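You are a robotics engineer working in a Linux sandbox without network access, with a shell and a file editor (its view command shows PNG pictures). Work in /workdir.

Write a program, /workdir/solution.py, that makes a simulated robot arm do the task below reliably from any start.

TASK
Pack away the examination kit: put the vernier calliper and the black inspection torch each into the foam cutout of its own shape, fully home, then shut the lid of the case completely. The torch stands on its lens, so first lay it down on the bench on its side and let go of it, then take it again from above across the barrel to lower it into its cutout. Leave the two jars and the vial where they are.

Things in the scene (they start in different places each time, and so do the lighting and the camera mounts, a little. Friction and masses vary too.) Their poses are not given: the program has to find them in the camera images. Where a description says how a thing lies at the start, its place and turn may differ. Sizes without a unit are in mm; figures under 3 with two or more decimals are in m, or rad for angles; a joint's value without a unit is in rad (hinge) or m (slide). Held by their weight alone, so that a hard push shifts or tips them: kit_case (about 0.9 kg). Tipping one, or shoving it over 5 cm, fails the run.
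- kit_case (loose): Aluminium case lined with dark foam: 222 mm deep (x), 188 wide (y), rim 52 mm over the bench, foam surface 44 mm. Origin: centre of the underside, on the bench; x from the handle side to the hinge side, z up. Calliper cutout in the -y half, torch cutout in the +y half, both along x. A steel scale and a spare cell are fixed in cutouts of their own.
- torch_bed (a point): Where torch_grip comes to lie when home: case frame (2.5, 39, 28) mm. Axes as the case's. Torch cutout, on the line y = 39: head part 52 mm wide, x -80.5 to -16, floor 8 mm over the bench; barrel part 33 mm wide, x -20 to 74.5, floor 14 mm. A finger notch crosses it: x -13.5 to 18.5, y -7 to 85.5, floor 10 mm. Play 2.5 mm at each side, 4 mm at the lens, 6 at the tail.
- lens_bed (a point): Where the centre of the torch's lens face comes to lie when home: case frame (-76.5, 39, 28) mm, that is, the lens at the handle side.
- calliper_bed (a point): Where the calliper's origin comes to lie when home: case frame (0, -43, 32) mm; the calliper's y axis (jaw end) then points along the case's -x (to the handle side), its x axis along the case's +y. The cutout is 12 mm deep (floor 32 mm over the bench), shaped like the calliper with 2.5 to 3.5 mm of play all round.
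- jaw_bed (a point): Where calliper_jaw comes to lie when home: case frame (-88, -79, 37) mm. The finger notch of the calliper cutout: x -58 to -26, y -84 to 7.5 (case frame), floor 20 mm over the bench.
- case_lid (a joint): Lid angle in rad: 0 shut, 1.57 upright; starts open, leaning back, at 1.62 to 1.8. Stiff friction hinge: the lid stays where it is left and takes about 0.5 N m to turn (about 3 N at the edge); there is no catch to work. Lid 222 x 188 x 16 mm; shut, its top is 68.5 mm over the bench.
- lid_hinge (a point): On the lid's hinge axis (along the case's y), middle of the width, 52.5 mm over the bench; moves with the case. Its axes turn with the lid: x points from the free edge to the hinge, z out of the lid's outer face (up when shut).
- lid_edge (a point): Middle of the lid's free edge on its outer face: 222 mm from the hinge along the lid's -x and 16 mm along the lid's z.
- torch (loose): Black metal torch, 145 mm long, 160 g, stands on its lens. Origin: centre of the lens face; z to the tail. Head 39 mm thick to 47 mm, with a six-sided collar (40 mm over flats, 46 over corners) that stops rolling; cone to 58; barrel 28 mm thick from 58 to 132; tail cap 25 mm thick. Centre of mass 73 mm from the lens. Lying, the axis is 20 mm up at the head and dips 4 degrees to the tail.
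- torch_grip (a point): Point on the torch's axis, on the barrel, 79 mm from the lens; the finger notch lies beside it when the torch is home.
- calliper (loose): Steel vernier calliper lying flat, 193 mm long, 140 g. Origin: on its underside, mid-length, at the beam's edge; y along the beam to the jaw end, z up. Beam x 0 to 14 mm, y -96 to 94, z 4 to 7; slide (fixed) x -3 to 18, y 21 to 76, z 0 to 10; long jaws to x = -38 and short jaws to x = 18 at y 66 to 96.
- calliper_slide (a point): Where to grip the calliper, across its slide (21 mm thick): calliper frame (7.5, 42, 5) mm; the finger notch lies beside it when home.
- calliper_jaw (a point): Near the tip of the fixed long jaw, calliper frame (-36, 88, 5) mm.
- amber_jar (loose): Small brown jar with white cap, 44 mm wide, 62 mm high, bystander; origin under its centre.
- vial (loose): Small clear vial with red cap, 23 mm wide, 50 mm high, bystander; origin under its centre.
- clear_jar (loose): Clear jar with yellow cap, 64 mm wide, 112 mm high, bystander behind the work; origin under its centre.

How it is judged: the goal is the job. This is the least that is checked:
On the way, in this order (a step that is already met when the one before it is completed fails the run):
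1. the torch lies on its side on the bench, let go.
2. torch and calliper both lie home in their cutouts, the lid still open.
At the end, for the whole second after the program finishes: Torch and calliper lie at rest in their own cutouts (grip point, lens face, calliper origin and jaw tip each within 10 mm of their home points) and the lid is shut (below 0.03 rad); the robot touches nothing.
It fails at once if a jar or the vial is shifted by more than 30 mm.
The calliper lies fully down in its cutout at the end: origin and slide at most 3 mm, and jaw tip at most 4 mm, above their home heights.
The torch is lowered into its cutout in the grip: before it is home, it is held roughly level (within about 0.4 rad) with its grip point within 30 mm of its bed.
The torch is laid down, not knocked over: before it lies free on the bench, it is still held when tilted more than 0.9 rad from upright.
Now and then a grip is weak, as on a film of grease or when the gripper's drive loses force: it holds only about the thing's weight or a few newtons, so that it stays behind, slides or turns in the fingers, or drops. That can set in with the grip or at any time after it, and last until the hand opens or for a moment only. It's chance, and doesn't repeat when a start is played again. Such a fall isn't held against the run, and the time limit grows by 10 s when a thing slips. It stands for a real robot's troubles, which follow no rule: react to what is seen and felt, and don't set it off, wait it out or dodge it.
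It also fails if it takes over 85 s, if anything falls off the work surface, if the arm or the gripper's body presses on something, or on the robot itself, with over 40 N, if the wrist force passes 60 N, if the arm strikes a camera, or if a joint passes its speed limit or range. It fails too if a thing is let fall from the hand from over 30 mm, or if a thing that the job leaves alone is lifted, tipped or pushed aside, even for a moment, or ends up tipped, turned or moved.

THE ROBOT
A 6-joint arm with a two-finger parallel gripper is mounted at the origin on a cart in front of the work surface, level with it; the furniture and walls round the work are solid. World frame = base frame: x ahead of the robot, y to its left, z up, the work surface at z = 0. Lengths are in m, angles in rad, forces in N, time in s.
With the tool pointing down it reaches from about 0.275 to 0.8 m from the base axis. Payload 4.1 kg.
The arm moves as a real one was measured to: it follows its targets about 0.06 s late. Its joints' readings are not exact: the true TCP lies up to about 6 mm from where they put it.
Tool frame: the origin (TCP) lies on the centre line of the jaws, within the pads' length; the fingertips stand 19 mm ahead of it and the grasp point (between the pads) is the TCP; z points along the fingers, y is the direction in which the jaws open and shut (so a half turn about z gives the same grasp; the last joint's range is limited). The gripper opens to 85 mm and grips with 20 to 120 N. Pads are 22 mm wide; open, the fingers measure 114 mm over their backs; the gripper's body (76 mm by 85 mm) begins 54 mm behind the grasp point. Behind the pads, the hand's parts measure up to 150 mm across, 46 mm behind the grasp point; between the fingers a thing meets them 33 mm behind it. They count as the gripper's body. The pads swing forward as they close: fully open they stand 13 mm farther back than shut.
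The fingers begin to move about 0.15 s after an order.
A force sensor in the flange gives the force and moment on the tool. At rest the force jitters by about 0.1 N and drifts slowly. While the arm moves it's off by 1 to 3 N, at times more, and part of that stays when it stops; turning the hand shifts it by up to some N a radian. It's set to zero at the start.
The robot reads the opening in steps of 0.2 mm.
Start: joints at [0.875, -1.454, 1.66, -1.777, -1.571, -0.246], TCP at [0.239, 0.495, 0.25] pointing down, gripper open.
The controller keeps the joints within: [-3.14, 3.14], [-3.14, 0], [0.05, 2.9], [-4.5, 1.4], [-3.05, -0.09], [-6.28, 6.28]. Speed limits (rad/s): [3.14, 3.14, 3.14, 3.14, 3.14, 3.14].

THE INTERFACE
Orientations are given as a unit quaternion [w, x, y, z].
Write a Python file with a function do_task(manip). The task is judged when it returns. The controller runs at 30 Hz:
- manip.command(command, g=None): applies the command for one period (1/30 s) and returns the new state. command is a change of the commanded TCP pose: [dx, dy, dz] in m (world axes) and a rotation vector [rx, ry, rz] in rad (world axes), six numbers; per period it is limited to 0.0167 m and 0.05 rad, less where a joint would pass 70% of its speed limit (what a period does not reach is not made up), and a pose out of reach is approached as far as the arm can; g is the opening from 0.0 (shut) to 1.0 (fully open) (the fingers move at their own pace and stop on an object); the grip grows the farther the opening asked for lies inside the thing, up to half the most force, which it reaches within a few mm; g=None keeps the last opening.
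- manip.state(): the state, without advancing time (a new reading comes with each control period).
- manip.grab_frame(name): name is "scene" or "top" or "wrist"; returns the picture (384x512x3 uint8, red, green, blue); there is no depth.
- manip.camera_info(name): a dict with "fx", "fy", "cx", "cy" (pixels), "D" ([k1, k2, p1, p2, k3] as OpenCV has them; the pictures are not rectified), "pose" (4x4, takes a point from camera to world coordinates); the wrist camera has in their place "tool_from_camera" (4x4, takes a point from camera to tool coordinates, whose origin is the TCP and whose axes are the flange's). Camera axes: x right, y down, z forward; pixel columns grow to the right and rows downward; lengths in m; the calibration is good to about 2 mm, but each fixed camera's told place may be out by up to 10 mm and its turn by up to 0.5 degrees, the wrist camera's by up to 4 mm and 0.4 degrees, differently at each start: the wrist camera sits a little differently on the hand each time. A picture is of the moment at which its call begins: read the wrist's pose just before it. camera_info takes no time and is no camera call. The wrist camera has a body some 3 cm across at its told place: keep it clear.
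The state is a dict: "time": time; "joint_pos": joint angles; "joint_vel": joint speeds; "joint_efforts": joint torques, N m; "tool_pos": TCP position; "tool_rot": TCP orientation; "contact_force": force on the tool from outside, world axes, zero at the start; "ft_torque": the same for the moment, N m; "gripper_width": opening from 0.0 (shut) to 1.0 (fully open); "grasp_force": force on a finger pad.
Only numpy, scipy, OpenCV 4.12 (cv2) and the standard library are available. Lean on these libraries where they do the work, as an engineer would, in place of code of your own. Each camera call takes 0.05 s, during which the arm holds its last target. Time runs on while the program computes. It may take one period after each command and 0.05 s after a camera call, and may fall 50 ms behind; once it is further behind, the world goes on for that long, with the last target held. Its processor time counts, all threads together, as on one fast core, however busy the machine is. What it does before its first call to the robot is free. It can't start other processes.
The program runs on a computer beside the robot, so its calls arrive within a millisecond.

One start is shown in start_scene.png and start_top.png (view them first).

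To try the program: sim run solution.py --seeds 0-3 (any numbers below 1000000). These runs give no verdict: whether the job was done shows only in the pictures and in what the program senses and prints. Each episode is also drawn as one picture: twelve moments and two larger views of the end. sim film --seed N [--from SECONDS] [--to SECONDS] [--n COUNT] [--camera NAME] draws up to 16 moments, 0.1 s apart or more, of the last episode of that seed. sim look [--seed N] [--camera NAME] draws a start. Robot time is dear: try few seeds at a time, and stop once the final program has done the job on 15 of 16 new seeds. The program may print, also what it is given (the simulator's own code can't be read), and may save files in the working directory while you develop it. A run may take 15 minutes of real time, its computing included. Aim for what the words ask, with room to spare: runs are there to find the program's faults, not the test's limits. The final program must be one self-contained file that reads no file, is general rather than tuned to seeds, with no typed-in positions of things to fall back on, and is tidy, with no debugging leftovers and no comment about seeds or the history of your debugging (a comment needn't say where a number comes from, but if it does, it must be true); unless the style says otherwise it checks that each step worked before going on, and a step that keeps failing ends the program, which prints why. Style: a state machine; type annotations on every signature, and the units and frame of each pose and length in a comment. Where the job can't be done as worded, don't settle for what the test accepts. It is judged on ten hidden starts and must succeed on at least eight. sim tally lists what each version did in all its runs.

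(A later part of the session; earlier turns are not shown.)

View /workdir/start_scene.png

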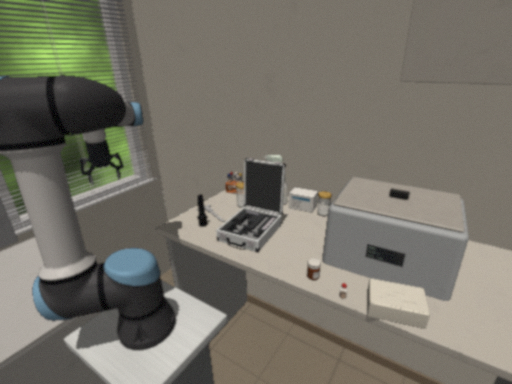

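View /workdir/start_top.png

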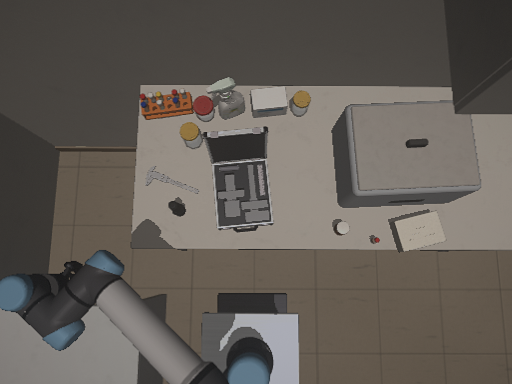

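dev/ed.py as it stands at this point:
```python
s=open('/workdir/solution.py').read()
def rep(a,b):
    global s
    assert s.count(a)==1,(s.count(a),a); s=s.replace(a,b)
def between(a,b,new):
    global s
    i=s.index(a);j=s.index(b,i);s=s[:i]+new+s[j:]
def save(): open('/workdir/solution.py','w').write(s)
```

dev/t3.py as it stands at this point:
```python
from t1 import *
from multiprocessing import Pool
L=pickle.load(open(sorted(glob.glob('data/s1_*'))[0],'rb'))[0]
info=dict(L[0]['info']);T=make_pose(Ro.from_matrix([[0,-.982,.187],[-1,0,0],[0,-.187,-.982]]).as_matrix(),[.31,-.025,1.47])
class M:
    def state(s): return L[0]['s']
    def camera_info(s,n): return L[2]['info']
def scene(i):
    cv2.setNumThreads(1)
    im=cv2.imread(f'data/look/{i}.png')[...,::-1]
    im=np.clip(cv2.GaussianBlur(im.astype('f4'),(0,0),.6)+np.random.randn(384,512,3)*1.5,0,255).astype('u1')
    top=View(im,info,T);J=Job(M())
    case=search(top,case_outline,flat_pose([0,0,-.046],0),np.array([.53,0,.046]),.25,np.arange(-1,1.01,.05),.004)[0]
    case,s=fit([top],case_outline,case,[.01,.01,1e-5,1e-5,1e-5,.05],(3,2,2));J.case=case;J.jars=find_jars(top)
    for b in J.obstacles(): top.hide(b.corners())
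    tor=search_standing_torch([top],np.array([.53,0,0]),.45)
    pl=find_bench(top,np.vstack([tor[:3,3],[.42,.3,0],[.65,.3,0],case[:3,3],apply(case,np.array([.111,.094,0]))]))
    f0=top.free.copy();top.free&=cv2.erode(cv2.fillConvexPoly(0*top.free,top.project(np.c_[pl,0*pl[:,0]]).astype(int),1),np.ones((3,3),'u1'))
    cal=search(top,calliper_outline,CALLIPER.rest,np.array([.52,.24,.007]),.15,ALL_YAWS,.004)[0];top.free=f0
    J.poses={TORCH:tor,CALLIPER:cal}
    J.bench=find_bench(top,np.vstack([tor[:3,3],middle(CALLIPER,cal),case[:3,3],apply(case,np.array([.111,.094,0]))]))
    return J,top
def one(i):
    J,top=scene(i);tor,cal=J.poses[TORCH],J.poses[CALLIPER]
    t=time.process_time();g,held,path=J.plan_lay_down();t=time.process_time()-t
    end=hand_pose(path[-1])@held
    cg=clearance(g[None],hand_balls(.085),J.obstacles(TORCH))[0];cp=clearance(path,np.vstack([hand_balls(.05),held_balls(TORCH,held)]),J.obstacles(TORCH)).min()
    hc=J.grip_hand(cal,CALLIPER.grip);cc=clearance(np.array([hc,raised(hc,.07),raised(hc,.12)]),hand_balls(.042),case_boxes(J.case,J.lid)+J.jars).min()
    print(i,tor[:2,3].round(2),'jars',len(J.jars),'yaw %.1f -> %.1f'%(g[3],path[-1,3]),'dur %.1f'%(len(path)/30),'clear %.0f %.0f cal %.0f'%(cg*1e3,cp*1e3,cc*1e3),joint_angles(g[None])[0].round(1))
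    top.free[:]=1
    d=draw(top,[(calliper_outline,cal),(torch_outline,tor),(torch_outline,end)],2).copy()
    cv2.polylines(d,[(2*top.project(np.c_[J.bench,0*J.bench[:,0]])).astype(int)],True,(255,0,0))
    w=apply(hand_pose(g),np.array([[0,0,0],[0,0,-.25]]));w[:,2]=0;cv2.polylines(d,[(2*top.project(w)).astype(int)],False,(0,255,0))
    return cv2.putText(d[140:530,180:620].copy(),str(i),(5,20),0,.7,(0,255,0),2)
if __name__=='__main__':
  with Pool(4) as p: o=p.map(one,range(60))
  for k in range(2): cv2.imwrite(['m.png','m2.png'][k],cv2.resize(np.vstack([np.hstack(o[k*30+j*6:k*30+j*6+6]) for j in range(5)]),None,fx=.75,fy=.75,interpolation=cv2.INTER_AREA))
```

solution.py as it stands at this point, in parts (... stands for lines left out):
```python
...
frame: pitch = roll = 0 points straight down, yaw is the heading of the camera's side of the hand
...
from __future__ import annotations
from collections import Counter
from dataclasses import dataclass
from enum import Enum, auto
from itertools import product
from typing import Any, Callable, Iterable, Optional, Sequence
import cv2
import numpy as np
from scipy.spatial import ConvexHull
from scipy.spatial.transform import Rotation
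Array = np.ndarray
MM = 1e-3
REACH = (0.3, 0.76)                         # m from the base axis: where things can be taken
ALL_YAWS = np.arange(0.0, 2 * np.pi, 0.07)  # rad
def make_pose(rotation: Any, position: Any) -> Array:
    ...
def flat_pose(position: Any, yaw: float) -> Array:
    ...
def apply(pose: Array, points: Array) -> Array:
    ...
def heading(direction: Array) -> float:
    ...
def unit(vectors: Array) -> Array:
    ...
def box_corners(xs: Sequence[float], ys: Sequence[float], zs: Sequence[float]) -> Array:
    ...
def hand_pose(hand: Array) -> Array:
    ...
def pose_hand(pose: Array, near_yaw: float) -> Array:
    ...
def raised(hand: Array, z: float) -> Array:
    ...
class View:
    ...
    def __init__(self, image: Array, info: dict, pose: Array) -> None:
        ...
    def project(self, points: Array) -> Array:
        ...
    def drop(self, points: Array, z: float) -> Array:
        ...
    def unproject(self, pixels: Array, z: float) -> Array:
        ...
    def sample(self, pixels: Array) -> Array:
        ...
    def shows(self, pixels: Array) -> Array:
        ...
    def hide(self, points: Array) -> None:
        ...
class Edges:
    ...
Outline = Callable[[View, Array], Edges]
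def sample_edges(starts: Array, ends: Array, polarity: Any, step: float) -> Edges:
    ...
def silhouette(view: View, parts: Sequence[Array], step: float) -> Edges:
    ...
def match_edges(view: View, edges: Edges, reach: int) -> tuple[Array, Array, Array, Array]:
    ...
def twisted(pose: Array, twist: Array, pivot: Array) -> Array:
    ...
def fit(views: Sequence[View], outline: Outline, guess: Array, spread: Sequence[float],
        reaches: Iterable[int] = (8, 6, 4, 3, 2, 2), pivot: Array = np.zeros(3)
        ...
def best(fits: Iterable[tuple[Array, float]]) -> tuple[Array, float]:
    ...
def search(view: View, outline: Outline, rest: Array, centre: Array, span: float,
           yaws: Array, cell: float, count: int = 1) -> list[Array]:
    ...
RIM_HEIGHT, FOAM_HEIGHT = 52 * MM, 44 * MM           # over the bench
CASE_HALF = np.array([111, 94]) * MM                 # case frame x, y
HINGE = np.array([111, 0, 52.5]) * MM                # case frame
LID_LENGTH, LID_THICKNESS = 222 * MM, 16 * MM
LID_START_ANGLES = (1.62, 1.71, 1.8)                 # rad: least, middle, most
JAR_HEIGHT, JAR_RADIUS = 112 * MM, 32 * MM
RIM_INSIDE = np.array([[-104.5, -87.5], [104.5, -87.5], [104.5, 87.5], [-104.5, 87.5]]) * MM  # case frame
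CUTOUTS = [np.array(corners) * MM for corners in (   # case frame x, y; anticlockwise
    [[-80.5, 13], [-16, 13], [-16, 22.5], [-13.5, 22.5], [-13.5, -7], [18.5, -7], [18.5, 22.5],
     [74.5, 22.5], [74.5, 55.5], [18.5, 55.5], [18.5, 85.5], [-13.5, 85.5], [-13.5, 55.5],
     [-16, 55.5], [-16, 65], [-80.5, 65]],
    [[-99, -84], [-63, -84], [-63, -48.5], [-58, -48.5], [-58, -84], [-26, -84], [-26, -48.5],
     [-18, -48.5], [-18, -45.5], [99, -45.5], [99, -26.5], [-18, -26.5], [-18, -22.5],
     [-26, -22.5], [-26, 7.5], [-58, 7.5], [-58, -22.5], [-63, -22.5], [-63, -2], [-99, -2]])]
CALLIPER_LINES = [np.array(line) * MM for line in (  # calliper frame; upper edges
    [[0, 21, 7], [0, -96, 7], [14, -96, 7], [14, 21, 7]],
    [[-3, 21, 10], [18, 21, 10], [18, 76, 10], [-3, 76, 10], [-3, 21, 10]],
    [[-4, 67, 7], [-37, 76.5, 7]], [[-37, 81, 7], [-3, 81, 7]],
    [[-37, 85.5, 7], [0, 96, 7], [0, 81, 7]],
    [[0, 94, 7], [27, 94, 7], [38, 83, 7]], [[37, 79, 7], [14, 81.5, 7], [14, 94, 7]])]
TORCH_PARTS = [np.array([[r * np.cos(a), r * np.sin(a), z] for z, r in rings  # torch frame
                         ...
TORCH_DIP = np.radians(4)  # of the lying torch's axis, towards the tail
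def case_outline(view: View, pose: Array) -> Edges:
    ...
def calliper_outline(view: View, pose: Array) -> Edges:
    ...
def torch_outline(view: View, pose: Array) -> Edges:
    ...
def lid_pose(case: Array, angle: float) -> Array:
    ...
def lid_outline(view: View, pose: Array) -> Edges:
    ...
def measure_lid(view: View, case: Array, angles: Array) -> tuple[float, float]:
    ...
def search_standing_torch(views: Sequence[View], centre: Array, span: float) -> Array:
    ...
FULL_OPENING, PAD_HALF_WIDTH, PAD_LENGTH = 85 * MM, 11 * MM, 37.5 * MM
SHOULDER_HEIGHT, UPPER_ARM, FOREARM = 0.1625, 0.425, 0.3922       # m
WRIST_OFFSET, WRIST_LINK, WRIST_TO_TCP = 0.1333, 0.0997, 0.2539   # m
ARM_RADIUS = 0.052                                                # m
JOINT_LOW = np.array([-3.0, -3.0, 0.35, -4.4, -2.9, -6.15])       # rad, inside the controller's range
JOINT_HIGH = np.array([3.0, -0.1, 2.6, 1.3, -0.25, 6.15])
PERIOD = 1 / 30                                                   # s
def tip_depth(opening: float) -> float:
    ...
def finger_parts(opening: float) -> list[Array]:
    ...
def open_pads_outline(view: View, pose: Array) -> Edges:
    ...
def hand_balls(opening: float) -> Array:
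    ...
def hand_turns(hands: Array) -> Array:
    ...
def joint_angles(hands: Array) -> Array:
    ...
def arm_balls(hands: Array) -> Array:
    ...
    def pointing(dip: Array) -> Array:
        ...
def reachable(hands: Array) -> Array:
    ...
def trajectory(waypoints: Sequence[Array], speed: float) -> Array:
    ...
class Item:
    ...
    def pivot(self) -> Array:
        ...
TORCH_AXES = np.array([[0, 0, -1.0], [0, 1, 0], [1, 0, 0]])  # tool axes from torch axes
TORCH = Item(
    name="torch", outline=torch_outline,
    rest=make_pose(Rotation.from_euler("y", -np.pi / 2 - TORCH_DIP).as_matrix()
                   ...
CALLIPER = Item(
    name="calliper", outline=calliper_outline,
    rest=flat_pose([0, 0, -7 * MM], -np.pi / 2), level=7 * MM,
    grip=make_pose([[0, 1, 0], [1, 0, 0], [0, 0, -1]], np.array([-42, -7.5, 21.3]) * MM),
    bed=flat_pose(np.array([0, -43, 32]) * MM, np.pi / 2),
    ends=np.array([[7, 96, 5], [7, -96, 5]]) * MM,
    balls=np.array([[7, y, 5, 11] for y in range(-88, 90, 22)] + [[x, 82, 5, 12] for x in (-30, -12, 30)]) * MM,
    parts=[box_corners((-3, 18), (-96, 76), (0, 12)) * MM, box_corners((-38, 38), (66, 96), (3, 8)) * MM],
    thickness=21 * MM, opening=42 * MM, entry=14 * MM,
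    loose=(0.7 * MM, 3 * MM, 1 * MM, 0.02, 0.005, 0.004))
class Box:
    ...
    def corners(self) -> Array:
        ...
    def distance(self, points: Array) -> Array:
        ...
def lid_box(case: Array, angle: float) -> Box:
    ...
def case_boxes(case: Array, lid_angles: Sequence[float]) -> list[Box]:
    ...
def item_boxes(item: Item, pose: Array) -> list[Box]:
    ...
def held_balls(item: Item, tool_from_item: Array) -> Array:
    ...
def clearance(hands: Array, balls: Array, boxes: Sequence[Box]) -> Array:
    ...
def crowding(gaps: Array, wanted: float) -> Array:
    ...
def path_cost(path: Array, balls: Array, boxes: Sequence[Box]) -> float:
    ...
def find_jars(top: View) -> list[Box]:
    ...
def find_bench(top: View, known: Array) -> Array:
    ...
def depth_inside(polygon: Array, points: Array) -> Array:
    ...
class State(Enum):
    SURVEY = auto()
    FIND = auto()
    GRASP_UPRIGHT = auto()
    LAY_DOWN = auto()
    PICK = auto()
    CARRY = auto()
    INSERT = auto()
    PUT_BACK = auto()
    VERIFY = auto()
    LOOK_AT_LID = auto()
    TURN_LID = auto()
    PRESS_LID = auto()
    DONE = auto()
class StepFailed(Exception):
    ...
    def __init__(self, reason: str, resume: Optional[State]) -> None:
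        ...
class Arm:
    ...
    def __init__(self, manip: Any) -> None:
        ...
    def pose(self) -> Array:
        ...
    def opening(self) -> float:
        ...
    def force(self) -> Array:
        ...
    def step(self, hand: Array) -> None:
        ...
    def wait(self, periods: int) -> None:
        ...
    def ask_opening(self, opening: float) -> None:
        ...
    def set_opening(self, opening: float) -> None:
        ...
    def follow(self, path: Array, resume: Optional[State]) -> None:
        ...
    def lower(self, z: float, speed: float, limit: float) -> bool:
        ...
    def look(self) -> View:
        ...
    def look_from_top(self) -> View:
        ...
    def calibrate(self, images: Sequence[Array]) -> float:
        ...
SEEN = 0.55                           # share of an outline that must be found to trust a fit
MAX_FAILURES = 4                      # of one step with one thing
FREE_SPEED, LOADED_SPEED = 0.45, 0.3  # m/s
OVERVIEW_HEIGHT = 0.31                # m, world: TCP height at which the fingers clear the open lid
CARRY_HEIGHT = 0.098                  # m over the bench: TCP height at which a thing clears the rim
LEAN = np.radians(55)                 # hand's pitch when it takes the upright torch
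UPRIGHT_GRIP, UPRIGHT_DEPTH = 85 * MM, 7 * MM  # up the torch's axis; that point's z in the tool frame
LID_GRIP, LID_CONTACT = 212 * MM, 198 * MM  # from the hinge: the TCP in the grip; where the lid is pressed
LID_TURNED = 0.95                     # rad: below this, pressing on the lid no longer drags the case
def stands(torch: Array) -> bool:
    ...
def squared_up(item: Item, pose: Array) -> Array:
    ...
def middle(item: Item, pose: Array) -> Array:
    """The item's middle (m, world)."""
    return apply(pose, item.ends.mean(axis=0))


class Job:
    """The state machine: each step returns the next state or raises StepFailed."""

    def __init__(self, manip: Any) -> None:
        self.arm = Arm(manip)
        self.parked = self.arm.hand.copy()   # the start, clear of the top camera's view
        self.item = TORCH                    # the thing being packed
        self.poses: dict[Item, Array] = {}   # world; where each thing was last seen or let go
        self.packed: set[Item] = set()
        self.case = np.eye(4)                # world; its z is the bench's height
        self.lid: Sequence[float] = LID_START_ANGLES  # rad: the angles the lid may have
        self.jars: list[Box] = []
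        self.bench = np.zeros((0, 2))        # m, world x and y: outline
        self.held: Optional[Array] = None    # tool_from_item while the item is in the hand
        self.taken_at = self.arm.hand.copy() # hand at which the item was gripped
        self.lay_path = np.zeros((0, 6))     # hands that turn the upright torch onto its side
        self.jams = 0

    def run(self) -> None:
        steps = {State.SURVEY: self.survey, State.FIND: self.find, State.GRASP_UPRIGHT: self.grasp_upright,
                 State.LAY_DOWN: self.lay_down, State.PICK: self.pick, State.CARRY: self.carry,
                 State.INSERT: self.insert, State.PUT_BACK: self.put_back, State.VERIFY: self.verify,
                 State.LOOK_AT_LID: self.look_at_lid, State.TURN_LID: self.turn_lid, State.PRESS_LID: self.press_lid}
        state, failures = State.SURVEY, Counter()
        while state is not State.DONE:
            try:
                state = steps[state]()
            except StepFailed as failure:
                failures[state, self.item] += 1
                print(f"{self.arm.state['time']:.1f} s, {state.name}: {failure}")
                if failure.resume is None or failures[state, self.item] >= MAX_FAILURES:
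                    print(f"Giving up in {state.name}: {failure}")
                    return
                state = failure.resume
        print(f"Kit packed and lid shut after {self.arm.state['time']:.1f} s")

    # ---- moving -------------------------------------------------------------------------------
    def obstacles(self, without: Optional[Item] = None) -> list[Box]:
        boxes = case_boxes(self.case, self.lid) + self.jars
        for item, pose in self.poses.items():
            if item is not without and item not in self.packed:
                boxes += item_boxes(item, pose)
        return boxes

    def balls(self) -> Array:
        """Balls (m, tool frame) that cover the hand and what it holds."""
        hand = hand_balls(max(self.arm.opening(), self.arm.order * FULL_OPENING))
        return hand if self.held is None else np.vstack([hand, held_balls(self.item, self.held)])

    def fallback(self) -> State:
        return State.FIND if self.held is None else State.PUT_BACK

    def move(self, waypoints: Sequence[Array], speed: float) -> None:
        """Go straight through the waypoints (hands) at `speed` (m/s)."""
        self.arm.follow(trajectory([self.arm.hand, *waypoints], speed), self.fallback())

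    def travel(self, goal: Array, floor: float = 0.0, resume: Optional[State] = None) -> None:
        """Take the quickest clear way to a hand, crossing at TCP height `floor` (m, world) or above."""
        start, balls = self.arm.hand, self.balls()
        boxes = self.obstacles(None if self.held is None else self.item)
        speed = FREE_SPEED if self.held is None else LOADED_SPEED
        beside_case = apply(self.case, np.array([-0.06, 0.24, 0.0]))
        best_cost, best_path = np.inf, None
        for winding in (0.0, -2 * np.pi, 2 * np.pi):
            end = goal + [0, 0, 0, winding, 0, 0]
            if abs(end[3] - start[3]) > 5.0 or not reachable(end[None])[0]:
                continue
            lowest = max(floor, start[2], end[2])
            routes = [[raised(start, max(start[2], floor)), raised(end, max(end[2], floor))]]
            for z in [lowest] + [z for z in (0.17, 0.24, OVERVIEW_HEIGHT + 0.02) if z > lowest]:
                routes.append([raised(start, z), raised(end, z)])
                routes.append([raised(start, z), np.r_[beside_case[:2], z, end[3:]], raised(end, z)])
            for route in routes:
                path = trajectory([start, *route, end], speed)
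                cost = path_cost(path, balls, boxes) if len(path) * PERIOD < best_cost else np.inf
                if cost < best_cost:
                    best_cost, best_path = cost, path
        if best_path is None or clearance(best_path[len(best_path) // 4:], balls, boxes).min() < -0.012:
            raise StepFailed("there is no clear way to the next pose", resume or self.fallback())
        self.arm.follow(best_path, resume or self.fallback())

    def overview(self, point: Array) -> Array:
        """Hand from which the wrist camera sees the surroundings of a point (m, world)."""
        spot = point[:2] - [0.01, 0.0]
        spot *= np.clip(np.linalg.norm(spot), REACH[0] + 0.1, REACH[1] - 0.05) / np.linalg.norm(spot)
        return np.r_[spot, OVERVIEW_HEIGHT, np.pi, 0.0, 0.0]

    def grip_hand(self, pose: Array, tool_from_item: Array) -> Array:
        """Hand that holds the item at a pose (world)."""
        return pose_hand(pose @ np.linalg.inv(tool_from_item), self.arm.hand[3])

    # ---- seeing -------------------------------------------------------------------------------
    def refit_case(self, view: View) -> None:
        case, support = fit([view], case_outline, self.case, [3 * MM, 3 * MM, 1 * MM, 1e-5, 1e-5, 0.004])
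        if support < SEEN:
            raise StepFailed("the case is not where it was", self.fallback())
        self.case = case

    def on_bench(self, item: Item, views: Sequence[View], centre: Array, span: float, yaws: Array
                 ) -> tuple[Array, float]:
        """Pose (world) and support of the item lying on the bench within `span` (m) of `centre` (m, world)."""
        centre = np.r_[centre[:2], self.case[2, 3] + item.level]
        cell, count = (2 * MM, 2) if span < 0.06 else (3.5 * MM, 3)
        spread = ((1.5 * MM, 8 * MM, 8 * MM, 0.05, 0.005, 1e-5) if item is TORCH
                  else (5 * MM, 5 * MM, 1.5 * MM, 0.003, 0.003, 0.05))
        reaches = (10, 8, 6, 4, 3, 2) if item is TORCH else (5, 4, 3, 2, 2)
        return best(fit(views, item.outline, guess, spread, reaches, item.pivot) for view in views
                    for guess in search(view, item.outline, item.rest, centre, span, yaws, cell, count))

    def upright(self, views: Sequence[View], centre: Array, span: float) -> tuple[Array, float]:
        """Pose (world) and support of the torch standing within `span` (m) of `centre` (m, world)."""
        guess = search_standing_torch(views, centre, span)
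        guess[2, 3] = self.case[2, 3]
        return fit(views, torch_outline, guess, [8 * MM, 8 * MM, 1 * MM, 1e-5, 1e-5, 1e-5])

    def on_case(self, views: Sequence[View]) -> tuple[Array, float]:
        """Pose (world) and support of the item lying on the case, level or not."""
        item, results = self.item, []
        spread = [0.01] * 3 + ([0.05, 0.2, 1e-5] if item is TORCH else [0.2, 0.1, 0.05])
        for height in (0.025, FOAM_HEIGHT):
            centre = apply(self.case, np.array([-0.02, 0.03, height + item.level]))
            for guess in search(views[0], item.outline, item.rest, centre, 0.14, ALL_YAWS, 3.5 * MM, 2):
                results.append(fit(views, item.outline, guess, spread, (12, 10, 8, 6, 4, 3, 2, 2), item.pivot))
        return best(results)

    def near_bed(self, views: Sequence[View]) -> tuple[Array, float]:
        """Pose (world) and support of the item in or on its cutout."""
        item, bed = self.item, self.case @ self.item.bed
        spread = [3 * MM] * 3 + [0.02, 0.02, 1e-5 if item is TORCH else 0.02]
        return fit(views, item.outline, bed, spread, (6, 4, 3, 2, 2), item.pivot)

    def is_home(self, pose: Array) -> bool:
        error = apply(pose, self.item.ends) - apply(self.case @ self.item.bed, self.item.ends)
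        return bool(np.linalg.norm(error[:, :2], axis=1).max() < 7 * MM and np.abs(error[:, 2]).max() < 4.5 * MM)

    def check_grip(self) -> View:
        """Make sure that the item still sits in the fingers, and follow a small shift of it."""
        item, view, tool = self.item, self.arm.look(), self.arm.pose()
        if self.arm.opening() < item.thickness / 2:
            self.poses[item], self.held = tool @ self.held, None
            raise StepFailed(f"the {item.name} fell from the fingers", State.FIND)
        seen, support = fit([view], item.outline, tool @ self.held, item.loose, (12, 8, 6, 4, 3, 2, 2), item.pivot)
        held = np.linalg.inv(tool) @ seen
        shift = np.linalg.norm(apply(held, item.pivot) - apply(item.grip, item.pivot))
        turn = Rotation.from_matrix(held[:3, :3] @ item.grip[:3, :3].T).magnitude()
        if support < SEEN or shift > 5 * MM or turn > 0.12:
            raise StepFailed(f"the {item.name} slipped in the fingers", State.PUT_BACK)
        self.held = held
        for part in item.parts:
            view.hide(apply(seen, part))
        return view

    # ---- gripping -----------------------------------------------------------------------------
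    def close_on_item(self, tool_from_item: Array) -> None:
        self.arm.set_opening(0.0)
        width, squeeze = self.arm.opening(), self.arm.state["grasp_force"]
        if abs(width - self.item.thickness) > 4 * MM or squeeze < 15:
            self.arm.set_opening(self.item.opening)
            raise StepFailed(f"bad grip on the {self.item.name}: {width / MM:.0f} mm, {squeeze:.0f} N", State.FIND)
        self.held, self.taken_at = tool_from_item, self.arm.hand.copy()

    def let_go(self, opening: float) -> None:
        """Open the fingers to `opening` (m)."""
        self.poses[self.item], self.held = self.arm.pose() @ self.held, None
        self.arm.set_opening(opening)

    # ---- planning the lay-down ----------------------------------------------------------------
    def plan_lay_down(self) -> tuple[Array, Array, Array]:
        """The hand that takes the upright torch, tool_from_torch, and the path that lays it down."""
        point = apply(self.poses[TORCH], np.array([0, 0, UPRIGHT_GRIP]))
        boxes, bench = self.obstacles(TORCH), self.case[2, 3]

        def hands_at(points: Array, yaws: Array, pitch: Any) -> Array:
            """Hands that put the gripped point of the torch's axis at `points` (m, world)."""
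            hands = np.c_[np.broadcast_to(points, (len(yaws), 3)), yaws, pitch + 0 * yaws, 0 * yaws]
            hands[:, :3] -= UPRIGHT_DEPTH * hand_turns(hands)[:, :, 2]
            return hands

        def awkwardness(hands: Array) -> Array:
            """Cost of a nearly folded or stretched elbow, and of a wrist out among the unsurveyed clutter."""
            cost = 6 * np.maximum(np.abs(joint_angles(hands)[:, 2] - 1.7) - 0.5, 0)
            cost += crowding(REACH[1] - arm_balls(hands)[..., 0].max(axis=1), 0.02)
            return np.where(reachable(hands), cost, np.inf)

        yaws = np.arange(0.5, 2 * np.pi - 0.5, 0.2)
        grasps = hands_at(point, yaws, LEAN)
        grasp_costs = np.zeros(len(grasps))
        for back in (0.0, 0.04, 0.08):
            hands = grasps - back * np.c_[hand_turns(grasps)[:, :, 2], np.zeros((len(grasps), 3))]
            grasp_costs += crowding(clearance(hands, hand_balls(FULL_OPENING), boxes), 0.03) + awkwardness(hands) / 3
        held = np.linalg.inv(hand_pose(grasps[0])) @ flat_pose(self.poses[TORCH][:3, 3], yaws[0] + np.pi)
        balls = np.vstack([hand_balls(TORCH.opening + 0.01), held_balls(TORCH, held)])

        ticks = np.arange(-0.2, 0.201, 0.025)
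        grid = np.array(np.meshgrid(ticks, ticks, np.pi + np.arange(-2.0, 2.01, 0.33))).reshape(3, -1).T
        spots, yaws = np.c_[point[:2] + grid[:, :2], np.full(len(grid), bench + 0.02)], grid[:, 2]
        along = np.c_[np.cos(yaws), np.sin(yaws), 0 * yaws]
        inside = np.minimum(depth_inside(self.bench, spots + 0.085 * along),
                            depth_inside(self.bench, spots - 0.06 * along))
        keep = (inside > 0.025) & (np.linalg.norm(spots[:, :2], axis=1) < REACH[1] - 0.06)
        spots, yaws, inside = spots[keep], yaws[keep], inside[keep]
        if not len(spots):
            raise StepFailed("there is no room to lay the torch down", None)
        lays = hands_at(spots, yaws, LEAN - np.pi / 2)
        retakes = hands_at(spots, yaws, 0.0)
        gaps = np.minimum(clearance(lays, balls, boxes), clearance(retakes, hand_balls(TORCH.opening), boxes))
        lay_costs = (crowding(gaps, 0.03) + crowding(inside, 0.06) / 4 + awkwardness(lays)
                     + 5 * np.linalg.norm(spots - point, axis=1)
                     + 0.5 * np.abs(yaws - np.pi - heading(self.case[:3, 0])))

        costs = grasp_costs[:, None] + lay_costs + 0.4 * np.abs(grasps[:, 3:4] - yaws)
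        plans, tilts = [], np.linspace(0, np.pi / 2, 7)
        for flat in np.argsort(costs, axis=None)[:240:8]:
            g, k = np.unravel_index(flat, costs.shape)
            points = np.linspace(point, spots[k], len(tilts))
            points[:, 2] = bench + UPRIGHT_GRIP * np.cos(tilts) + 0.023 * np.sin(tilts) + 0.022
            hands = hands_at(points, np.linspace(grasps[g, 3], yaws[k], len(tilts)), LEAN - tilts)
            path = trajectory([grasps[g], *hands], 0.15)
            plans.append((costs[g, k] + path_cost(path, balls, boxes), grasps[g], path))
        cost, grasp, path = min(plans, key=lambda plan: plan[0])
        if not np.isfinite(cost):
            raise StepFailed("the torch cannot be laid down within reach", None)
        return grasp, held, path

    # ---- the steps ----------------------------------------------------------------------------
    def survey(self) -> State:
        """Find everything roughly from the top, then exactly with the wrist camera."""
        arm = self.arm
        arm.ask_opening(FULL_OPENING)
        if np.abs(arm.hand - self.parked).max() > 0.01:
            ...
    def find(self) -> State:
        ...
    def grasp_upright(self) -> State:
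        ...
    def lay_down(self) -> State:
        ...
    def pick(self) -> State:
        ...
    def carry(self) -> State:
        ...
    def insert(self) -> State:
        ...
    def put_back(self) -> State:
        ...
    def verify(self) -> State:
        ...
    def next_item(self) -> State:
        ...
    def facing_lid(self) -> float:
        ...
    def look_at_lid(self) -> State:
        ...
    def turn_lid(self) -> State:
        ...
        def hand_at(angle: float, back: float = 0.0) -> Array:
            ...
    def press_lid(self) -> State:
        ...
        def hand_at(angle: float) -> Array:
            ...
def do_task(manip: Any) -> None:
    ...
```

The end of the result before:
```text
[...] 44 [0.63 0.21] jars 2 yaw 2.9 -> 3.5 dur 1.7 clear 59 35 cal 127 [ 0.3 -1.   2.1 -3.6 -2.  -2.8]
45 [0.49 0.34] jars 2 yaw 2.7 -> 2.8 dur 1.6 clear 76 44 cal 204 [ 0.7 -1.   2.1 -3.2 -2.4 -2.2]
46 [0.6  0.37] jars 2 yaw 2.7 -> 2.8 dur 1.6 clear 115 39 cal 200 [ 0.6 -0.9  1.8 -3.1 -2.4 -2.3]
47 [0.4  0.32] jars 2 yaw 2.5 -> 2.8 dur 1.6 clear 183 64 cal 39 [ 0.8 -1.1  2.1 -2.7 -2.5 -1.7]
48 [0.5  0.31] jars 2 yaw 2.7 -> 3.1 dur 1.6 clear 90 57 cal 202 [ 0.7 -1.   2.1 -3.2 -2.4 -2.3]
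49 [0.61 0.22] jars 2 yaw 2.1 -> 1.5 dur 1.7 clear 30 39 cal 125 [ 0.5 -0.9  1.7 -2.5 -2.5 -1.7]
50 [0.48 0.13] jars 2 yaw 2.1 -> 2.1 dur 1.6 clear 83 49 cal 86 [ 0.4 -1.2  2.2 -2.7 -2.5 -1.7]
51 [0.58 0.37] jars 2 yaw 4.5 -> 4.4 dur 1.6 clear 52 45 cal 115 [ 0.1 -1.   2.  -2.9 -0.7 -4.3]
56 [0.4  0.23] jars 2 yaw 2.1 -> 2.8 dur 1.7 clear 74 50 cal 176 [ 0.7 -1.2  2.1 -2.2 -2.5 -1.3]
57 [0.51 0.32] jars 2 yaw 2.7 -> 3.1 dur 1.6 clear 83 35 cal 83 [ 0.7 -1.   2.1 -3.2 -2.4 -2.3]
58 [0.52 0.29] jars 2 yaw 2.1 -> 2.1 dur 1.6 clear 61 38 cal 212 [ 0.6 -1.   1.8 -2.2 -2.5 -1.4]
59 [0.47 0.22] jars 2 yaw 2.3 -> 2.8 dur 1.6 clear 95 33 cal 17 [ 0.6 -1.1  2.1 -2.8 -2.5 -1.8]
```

```bash
cd /workdir; cat > dev/e.py <<'E'
from ed import *
between("        plans, tilts = []","    # ---- the steps",'''        g, k = np.unravel_index(np.argsort(costs, axis=None)[:3000:3], costs.shape)
        turns = []  # for each stage of the turn, the hands of all the candidates
        for share in np.linspace(0, 1, 7):
            tilt = share * np.pi / 2
            points = point + share * (spots[k] - point)
            points[:, 2] = bench + UPRIGHT_GRIP * np.cos(tilt) + 0.023 * np.sin(tilt) + 0.022
            turns.append(hands_at(points, grasps[g, 3] + share * (yaws[k] - grasps[g, 3]), LEAN - tilt))
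        totals = costs[g, k] + sum(crowding(clearance(hands, balls, boxes), 0.022)
                                   + np.where(reachable(hands), 0, np.inf) for hands in turns)
        choice = np.argmin(totals)
        path = trajectory([grasps[g[choice]], *(hands[choice] for hands in turns)], 0.15)
        if not np.isfinite(totals[choice]) or clearance(path, balls, boxes).min() < -0.005:
            raise StepFailed("there is no clear way to lay the torch down", None)
        return grasps[g[choice]], held, path

''')
rep("np.pi + np.arange(-2.0, 2.01, 0.33)","np.pi + np.arange(-2.4, 2.41, 0.3)")
save()
s=open('dev/t3.py').read()
s=s.replace("def one(i):","def one(i):\n  try: return one_(i)\n  except Exception as e: print(i,'FAIL',repr(e)); return np.zeros((390,440,3),'u1')\ndef one_(i):")
s=s.replace("    print(i,tor","    cam=path[:,:3]+hand_turns(path)@[.077,.01,-.124];sc=np.linalg.norm(arm_balls(path)[:,:5]-cam[:,None],axis=2).min()-.052-.02;az=arm_balls(path)[...,2].min()-.052\n    print(i,'t%.2f self %.0f az %.0f'%(t,sc*1e3,az*1e3),tor")
open('dev/t3.py','w').write(s)
E
python3 dev/e.py;OMP_NUM_THREADS=1 python3 dev/t3.py | sort -n
```

```text
0 t0.36 self 37 az 126 [0.58 0.33] jars 2 yaw 4.3 -> 4.3 dur 1.6 clear 62 61 cal 145 [ 0.  -1.   2.1 -3.1 -0.7 -4.1]
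1 t0.34 self 73 az 111 [0.46 0.35] jars 2 yaw 2.9 -> 3.4 dur 1.6 clear 175 41 cal 19 [ 0.7 -1.   2.2 -3.4 -2.3 -2.4]
2 t0.38 self 88 az 147 [0.49 0.31] jars 2 yaw 2.5 -> 2.5 dur 1.6 clear 91 35 cal 50 [ 0.7 -1.   2.  -2.9 -2.5 -2. ]
3 t0.35 self 72 az 106 [0.51 0.35] jars 2 yaw 2.9 -> 3.1 dur 1.6 clear 91 48 cal 135 [ 0.7 -1.   2.1 -3.4 -2.3 -2.5]
4 t0.34 self 74 az 92 [0.6  0.29] jars 2 yaw 3.1 -> 3.1 dur 1.7 clear 59 40 cal 127 [ 0.4 -1.   2.1 -3.6 -1.9 -2.9]
5 t0.42 self 78 az 124 [0.48 0.32] jars 2 yaw 2.7 -> 2.8 dur 1.6 clear 88 68 cal 71 [ 0.7 -1.   2.1 -3.2 -2.4 -2.3]
6 t0.51 self 70 az 169 [0.43 0.23] jars 2 yaw 2.3 -> 3.7 dur 2.0 clear 80 43 cal 28 [ 0.6 -1.2  2.2 -2.7 -2.5 -1.7]
7 t0.36 self 88 az 146 [0.49 0.18] jars 2 yaw 2.3 -> 2.8 dur 1.6 clear 71 37 cal 6 [ 0.5 -1.1  2.2 -3.  -2.5 -2. ]
8 t0.47 self 80 az 129 [0.51 0.23] jars 2 yaw 2.5 -> 2.5 dur 1.6 clear 64 42 cal 174 [ 0.6 -1.1  2.2 -3.1 -2.4 -2.2]
9 t0.43 self 92 az 158 [0.47 0.21] jars 2 yaw 2.3 -> 3.1 dur 1.7 clear 131 54 cal 95 [ 0.6 -1.1  2.2 -2.8 -2.5 -1.8]
10 t0.41 self 73 az 111 [0.54 0.26] jars 2 yaw 2.7 -> 3.1 dur 1.6 clear 72 44 cal 132 [ 0.5 -1.   2.1 -3.4 -2.3 -2.4]
11 t0.48 self 76 az 119 [0.55 0.2 ] jars 2 yaw 2.5 -> 2.5 dur 1.6 clear 64 27 cal 170 [ 0.4 -1.   2.1 -3.2 -2.4 -2.3]
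12 t0.46 self 83 az 135 [0.52 0.15] jars 2 yaw 2.3 -> 3.1 dur 1.7 clear 86 39 cal 13 [ 0.4 -1.1  2.2 -3.1 -2.5 -2.1]
13 t0.44 self 68 az 90 [0.66 0.22] jars 2 yaw 3.1 -> 3.4 dur 1.7 clear 57 32 cal 142 [ 0.2 -0.9  2.1 -3.6 -1.8 -3. ]
14 t0.42 self 58 az 101 [0.54 0.31] jars 2 yaw 2.9 -> 5.5 dur 2.6 clear 65 20 cal 146 [ 0.5 -1.   2.1 -3.5 -2.2 -2.6]
15 t0.33 self 123 az 149 [0.53 0.29] jars 2 yaw 1.9 -> 0.7 dur 1.9 clear 72 31 cal 60 [ 0.6 -0.9  1.6 -1.8 -2.5 -1.1]
16 t0.44 self 81 az 132 [0.51 0.25] jars 2 yaw 2.5 -> 2.5 dur 1.6 clear 84 63 cal 165 [ 0.6 -1.1  2.1 -3.1 -2.4 -2.1]
17 t0.44 self 72 az 107 [0.55 0.24] jars 2 yaw 2.7 -> 3.1 dur 1.6 clear 61 20 cal 180 [ 0.5 -1.   2.1 -3.4 -2.3 -2.5]
18 t0.47 self 86 az 143 [0.52 0.18] jars 2 yaw 2.3 -> 2.8 dur 1.6 clear 61 30 cal 47 [ 0.5 -1.1  2.1 -3.  -2.5 -2. ]
19 t0.42 self 86 az 148 [0.45 0.29] jars 2 yaw 2.5 -> 3.4 dur 1.8 clear 59 38 cal 32 [ 0.7 -1.1  2.1 -2.9 -2.5 -1.9]
20 t0.45 self 130 az 183 [0.41 0.19] jars 2 yaw 1.7 -> 1.6 dur 1.6 clear 86 45 cal 57 [ 0.6 -1.2  1.9 -1.8 -2.4 -0.9]
21 t0.39 self 72 az 107 [0.55 0.38] jars 2 yaw 2.9 -> 2.8 dur 1.6 clear 105 79 cal 130 [ 0.7 -0.9  1.9 -3.3 -2.3 -2.5]
22 t0.33 self 92 az 156 [0.48 0.21] jars 2 yaw 2.3 -> 3.1 dur 1.7 clear 96 39 cal 142 [ 0.6 -1.1  2.1 -2.8 -2.5 -1.9]
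23 t0.36 self 60 az 167 [0.56 0.28] jars 2 yaw 4.5 -> 3.7 dur 1.7 clear 42 42 cal 24 [-0.1 -1.1  2.1 -2.7 -0.6 -4.5]
24 t0.43 self 72 az 96 [0.65 0.28] jars 2 yaw 2.9 -> 2.8 dur 1.6 clear 91 54 cal 174 [ 0.4 -0.9  1.9 -3.4 -2.1 -2.7]
25 FAIL StepFailed('there is no clear way to lay the torch down')
26 t0.34 self 52 az 183 [0.46 0.32] jars 2 yaw 4.7 -> 4.0 dur 1.7 clear 44 41 cal 35 [-0.1 -1.2  2.2 -2.5 -0.6 -4.8]
27 t0.33 self 25 az 183 [0.45 0.34] jars 2 yaw 4.9 -> 4.9 dur 1.6 clear 42 43 cal 41 [-0.  -1.2  2.1 -2.2 -0.6 -5.1]
28 t0.40 self 77 az 122 [0.49 0.32] jars 2 yaw 2.7 -> 3.1 dur 1.6 clear 65 40 cal 145 [ 0.7 -1.   2.1 -3.2 -2.4 -2.3]
29 t0.28 self 37 az 119 [0.59 0.37] jars 2 yaw 4.3 -> 4.3 dur 1.6 clear 55 43 cal 40 [ 0.1 -1.   2.  -3.2 -0.8 -4. ]
30 t0.40 self 71 az 99 [0.61 0.31] jars 2 yaw 2.9 -> 2.8 dur 1.6 clear 94 45 cal 202 [ 0.5 -0.9  2.  -3.4 -2.1 -2.7]
31 t0.36 self 39 az 183 [0.49 0.28] jars 2 yaw 4.7 -> 4.3 dur 1.6 clear 61 26 cal 23 [-0.1 -1.2  2.1 -2.3 -0.6 -4.9]
32 t0.37 self 34 az 94 [0.64 0.25] jars 2 yaw 3.7 -> 4.3 dur 1.8 clear 38 22 cal 173 [-0.  -1.   2.1 -3.6 -1.1 -3.5]
33 t0.46 self 30 az 183 [0.52 0.26] jars 2 yaw 4.7 -> 4.6 dur 1.6 clear 32 32 cal 90 [-0.2 -1.2  2.1 -2.2 -0.6 -5. ]
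34 t0.42 self 38 az 183 [0.49 0.25] jars 2 yaw 4.7 -> 4.3 dur 1.6 clear 50 44 cal 95 [-0.2 -1.3  2.2 -2.2 -0.6 -5.1]
35 t0.47 self 34 az 183 [0.45 0.16] jars 2 yaw 4.7 -> 4.3 dur 1.6 clear 39 40 cal 121 [-0.4 -1.4  2.2 -1.9 -0.7 -5.4]
36 t0.44 self 124 az 183 [0.49 0.16] jars 2 yaw 1.7 -> 1.6 dur 1.6 clear 58 48 cal 85 [ 0.5 -1.1  1.8 -1.9 -2.5 -1. ]
37 t0.44 self 71 az 104 [0.57 0.22] jars 2 yaw 2.7 -> 2.8 dur 1.6 clear 62 46 cal 238 [ 0.4 -1.   2.1 -3.4 -2.2 -2.6]
38 t0.35 self 34 az 183 [0.47 0.32] jars 2 yaw 4.7 -> 4.6 dur 1.6 clear 30 19 cal 26 [-0.  -1.2  2.2 -2.5 -0.6 -4.8]
39 t0.39 self 33 az 183 [0.47 0.34] jars 2 yaw 4.7 -> 4.6 dur 1.6 clear 68 48 cal 103 [-0.  -1.2  2.2 -2.5 -0.6 -4.7]
40 t0.43 self 116 az 183 [0.47 0.17] jars 2 yaw 1.9 -> 1.9 dur 1.6 clear 74 44 cal 61 [ 0.5 -1.2  2.  -2.2 -2.5 -1.3]
41 t0.35 self 57 az 109 [0.49 0.36] jars 2 yaw 2.9 -> 4.0 dur 1.8 clear 67 28 cal 25 [ 0.7 -1.   2.1 -3.4 -2.3 -2.5]
42 t0.38 self 54 az 94 [0.55 0.19] jars 2 yaw 2.9 -> 3.7 dur 1.8 clear 57 21 cal 101 [ 0.3 -1.   2.3 -3.7 -2.  -2.8]
43 t0.49 self 99 az 172 [0.46 0.14] jars 2 yaw 2.1 -> 2.5 dur 1.6 clear 88 43 cal 137 [ 0.5 -1.2  2.2 -2.7 -2.5 -1.7]
44 t0.39 self 28 az 94 [0.63 0.21] jars 2 yaw 2.9 -> 4.6 dur 2.1 clear 59 24 cal 127 [ 0.3 -1.   2.1 -3.6 -2.  -2.8]
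45 t0.38 self 78 az 125 [0.49 0.34] jars 2 yaw 2.7 -> 2.8 dur 1.6 clear 76 42 cal 204 [ 0.7 -1.   2.1 -3.2 -2.4 -2.2]
46 t0.38 self 71 az 103 [0.6  0.37] jars 2 yaw 2.9 -> 2.8 dur 1.6 clear 101 45 cal 200 [ 0.6 -0.9  1.9 -3.3 -2.2 -2.6]
47 t0.39 self 97 az 167 [0.4  0.32] jars 2 yaw 2.5 -> 2.8 dur 1.6 clear 183 63 cal 39 [ 0.8 -1.1  2.1 -2.7 -2.5 -1.7]
48 t0.42 self 76 az 120 [0.5  0.31] jars 2 yaw 2.7 -> 3.1 dur 1.6 clear 90 57 cal 202 [ 0.7 -1.   2.1 -3.2 -2.4 -2.3]
49 t0.46 self 100 az 172 [0.61 0.22] jars 2 yaw 2.1 -> 1.3 dur 1.7 clear 30 24 cal 125 [ 0.5 -0.9  1.7 -2.5 -2.5 -1.7]
50 t0.49 self 111 az 183 [0.48 0.13] jars 2 yaw 1.9 -> 1.9 dur 1.6 clear 85 50 cal 86 [ 0.4 -1.2  2.1 -2.3 -2.5 -1.4]
51 t0.39 self 31 az 142 [0.58 0.37] jars 2 yaw 4.5 -> 4.6 dur 1.6 clear 52 44 cal 187 [ 0.1 -1.   2.  -2.9 -0.7 -4.3]
52 t0.42 self 43 az 183 [0.58 0.32] jars 2 yaw 4.7 -> 5.2 dur 1.6 clear 64 15 cal 112 [-0.1 -1.1  1.9 -2.4 -0.6 -4.8]
53 t0.37 self 73 az 93 [0.68 0.2 ] jars 2 yaw 2.9 -> 3.1 dur 1.8 clear 35 16 cal 82 [ 0.2 -0.9  2.  -3.5 -2.  -2.8]
54 t0.45 self 29 az 90 [0.64 0.25] jars 2 yaw 3.1 -> 4.6 dur 2.0 clear 56 26 cal 80 [ 0.3 -0.9  2.1 -3.6 -1.8 -3. ]
55 t0.44 self 109 az 147 [0.59 0.3 ] jars 2 yaw 2.1 -> 0.7 dur 2.0 clear 28 8 cal 75 [ 0.6 -0.9  1.6 -2.2 -2.5 -1.5]
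56 t0.44 self 115 az 183 [0.4  0.23] jars 2 yaw 2.1 -> 2.2 dur 1.6 clear 74 47 cal 176 [ 0.7 -1.2  2.1 -2.2 -2.5 -1.3]
57 t0.42 self 76 az 120 [0.51 0.32] jars 2 yaw 2.7 -> 3.1 dur 1.6 clear 83 37 cal 83 [ 0.7 -1.   2.1 -3.2 -2.4 -2.3]
58 t0.40 self 98 az 169 [0.52 0.29] jars 2 yaw 2.3 -> 2.2 dur 1.6 clear 61 34 cal 213 [ 0.6 -1.   1.9 -2.6 -2.5 -1.7]
59 t0.43 self 95 az 161 [0.47 0.22] jars 2 yaw 2.3 -> 2.8 dur 1.6 clear 95 40 cal 17 [ 0.6 -1.1  2.1 -2.8 -2.5 -1.8]
```

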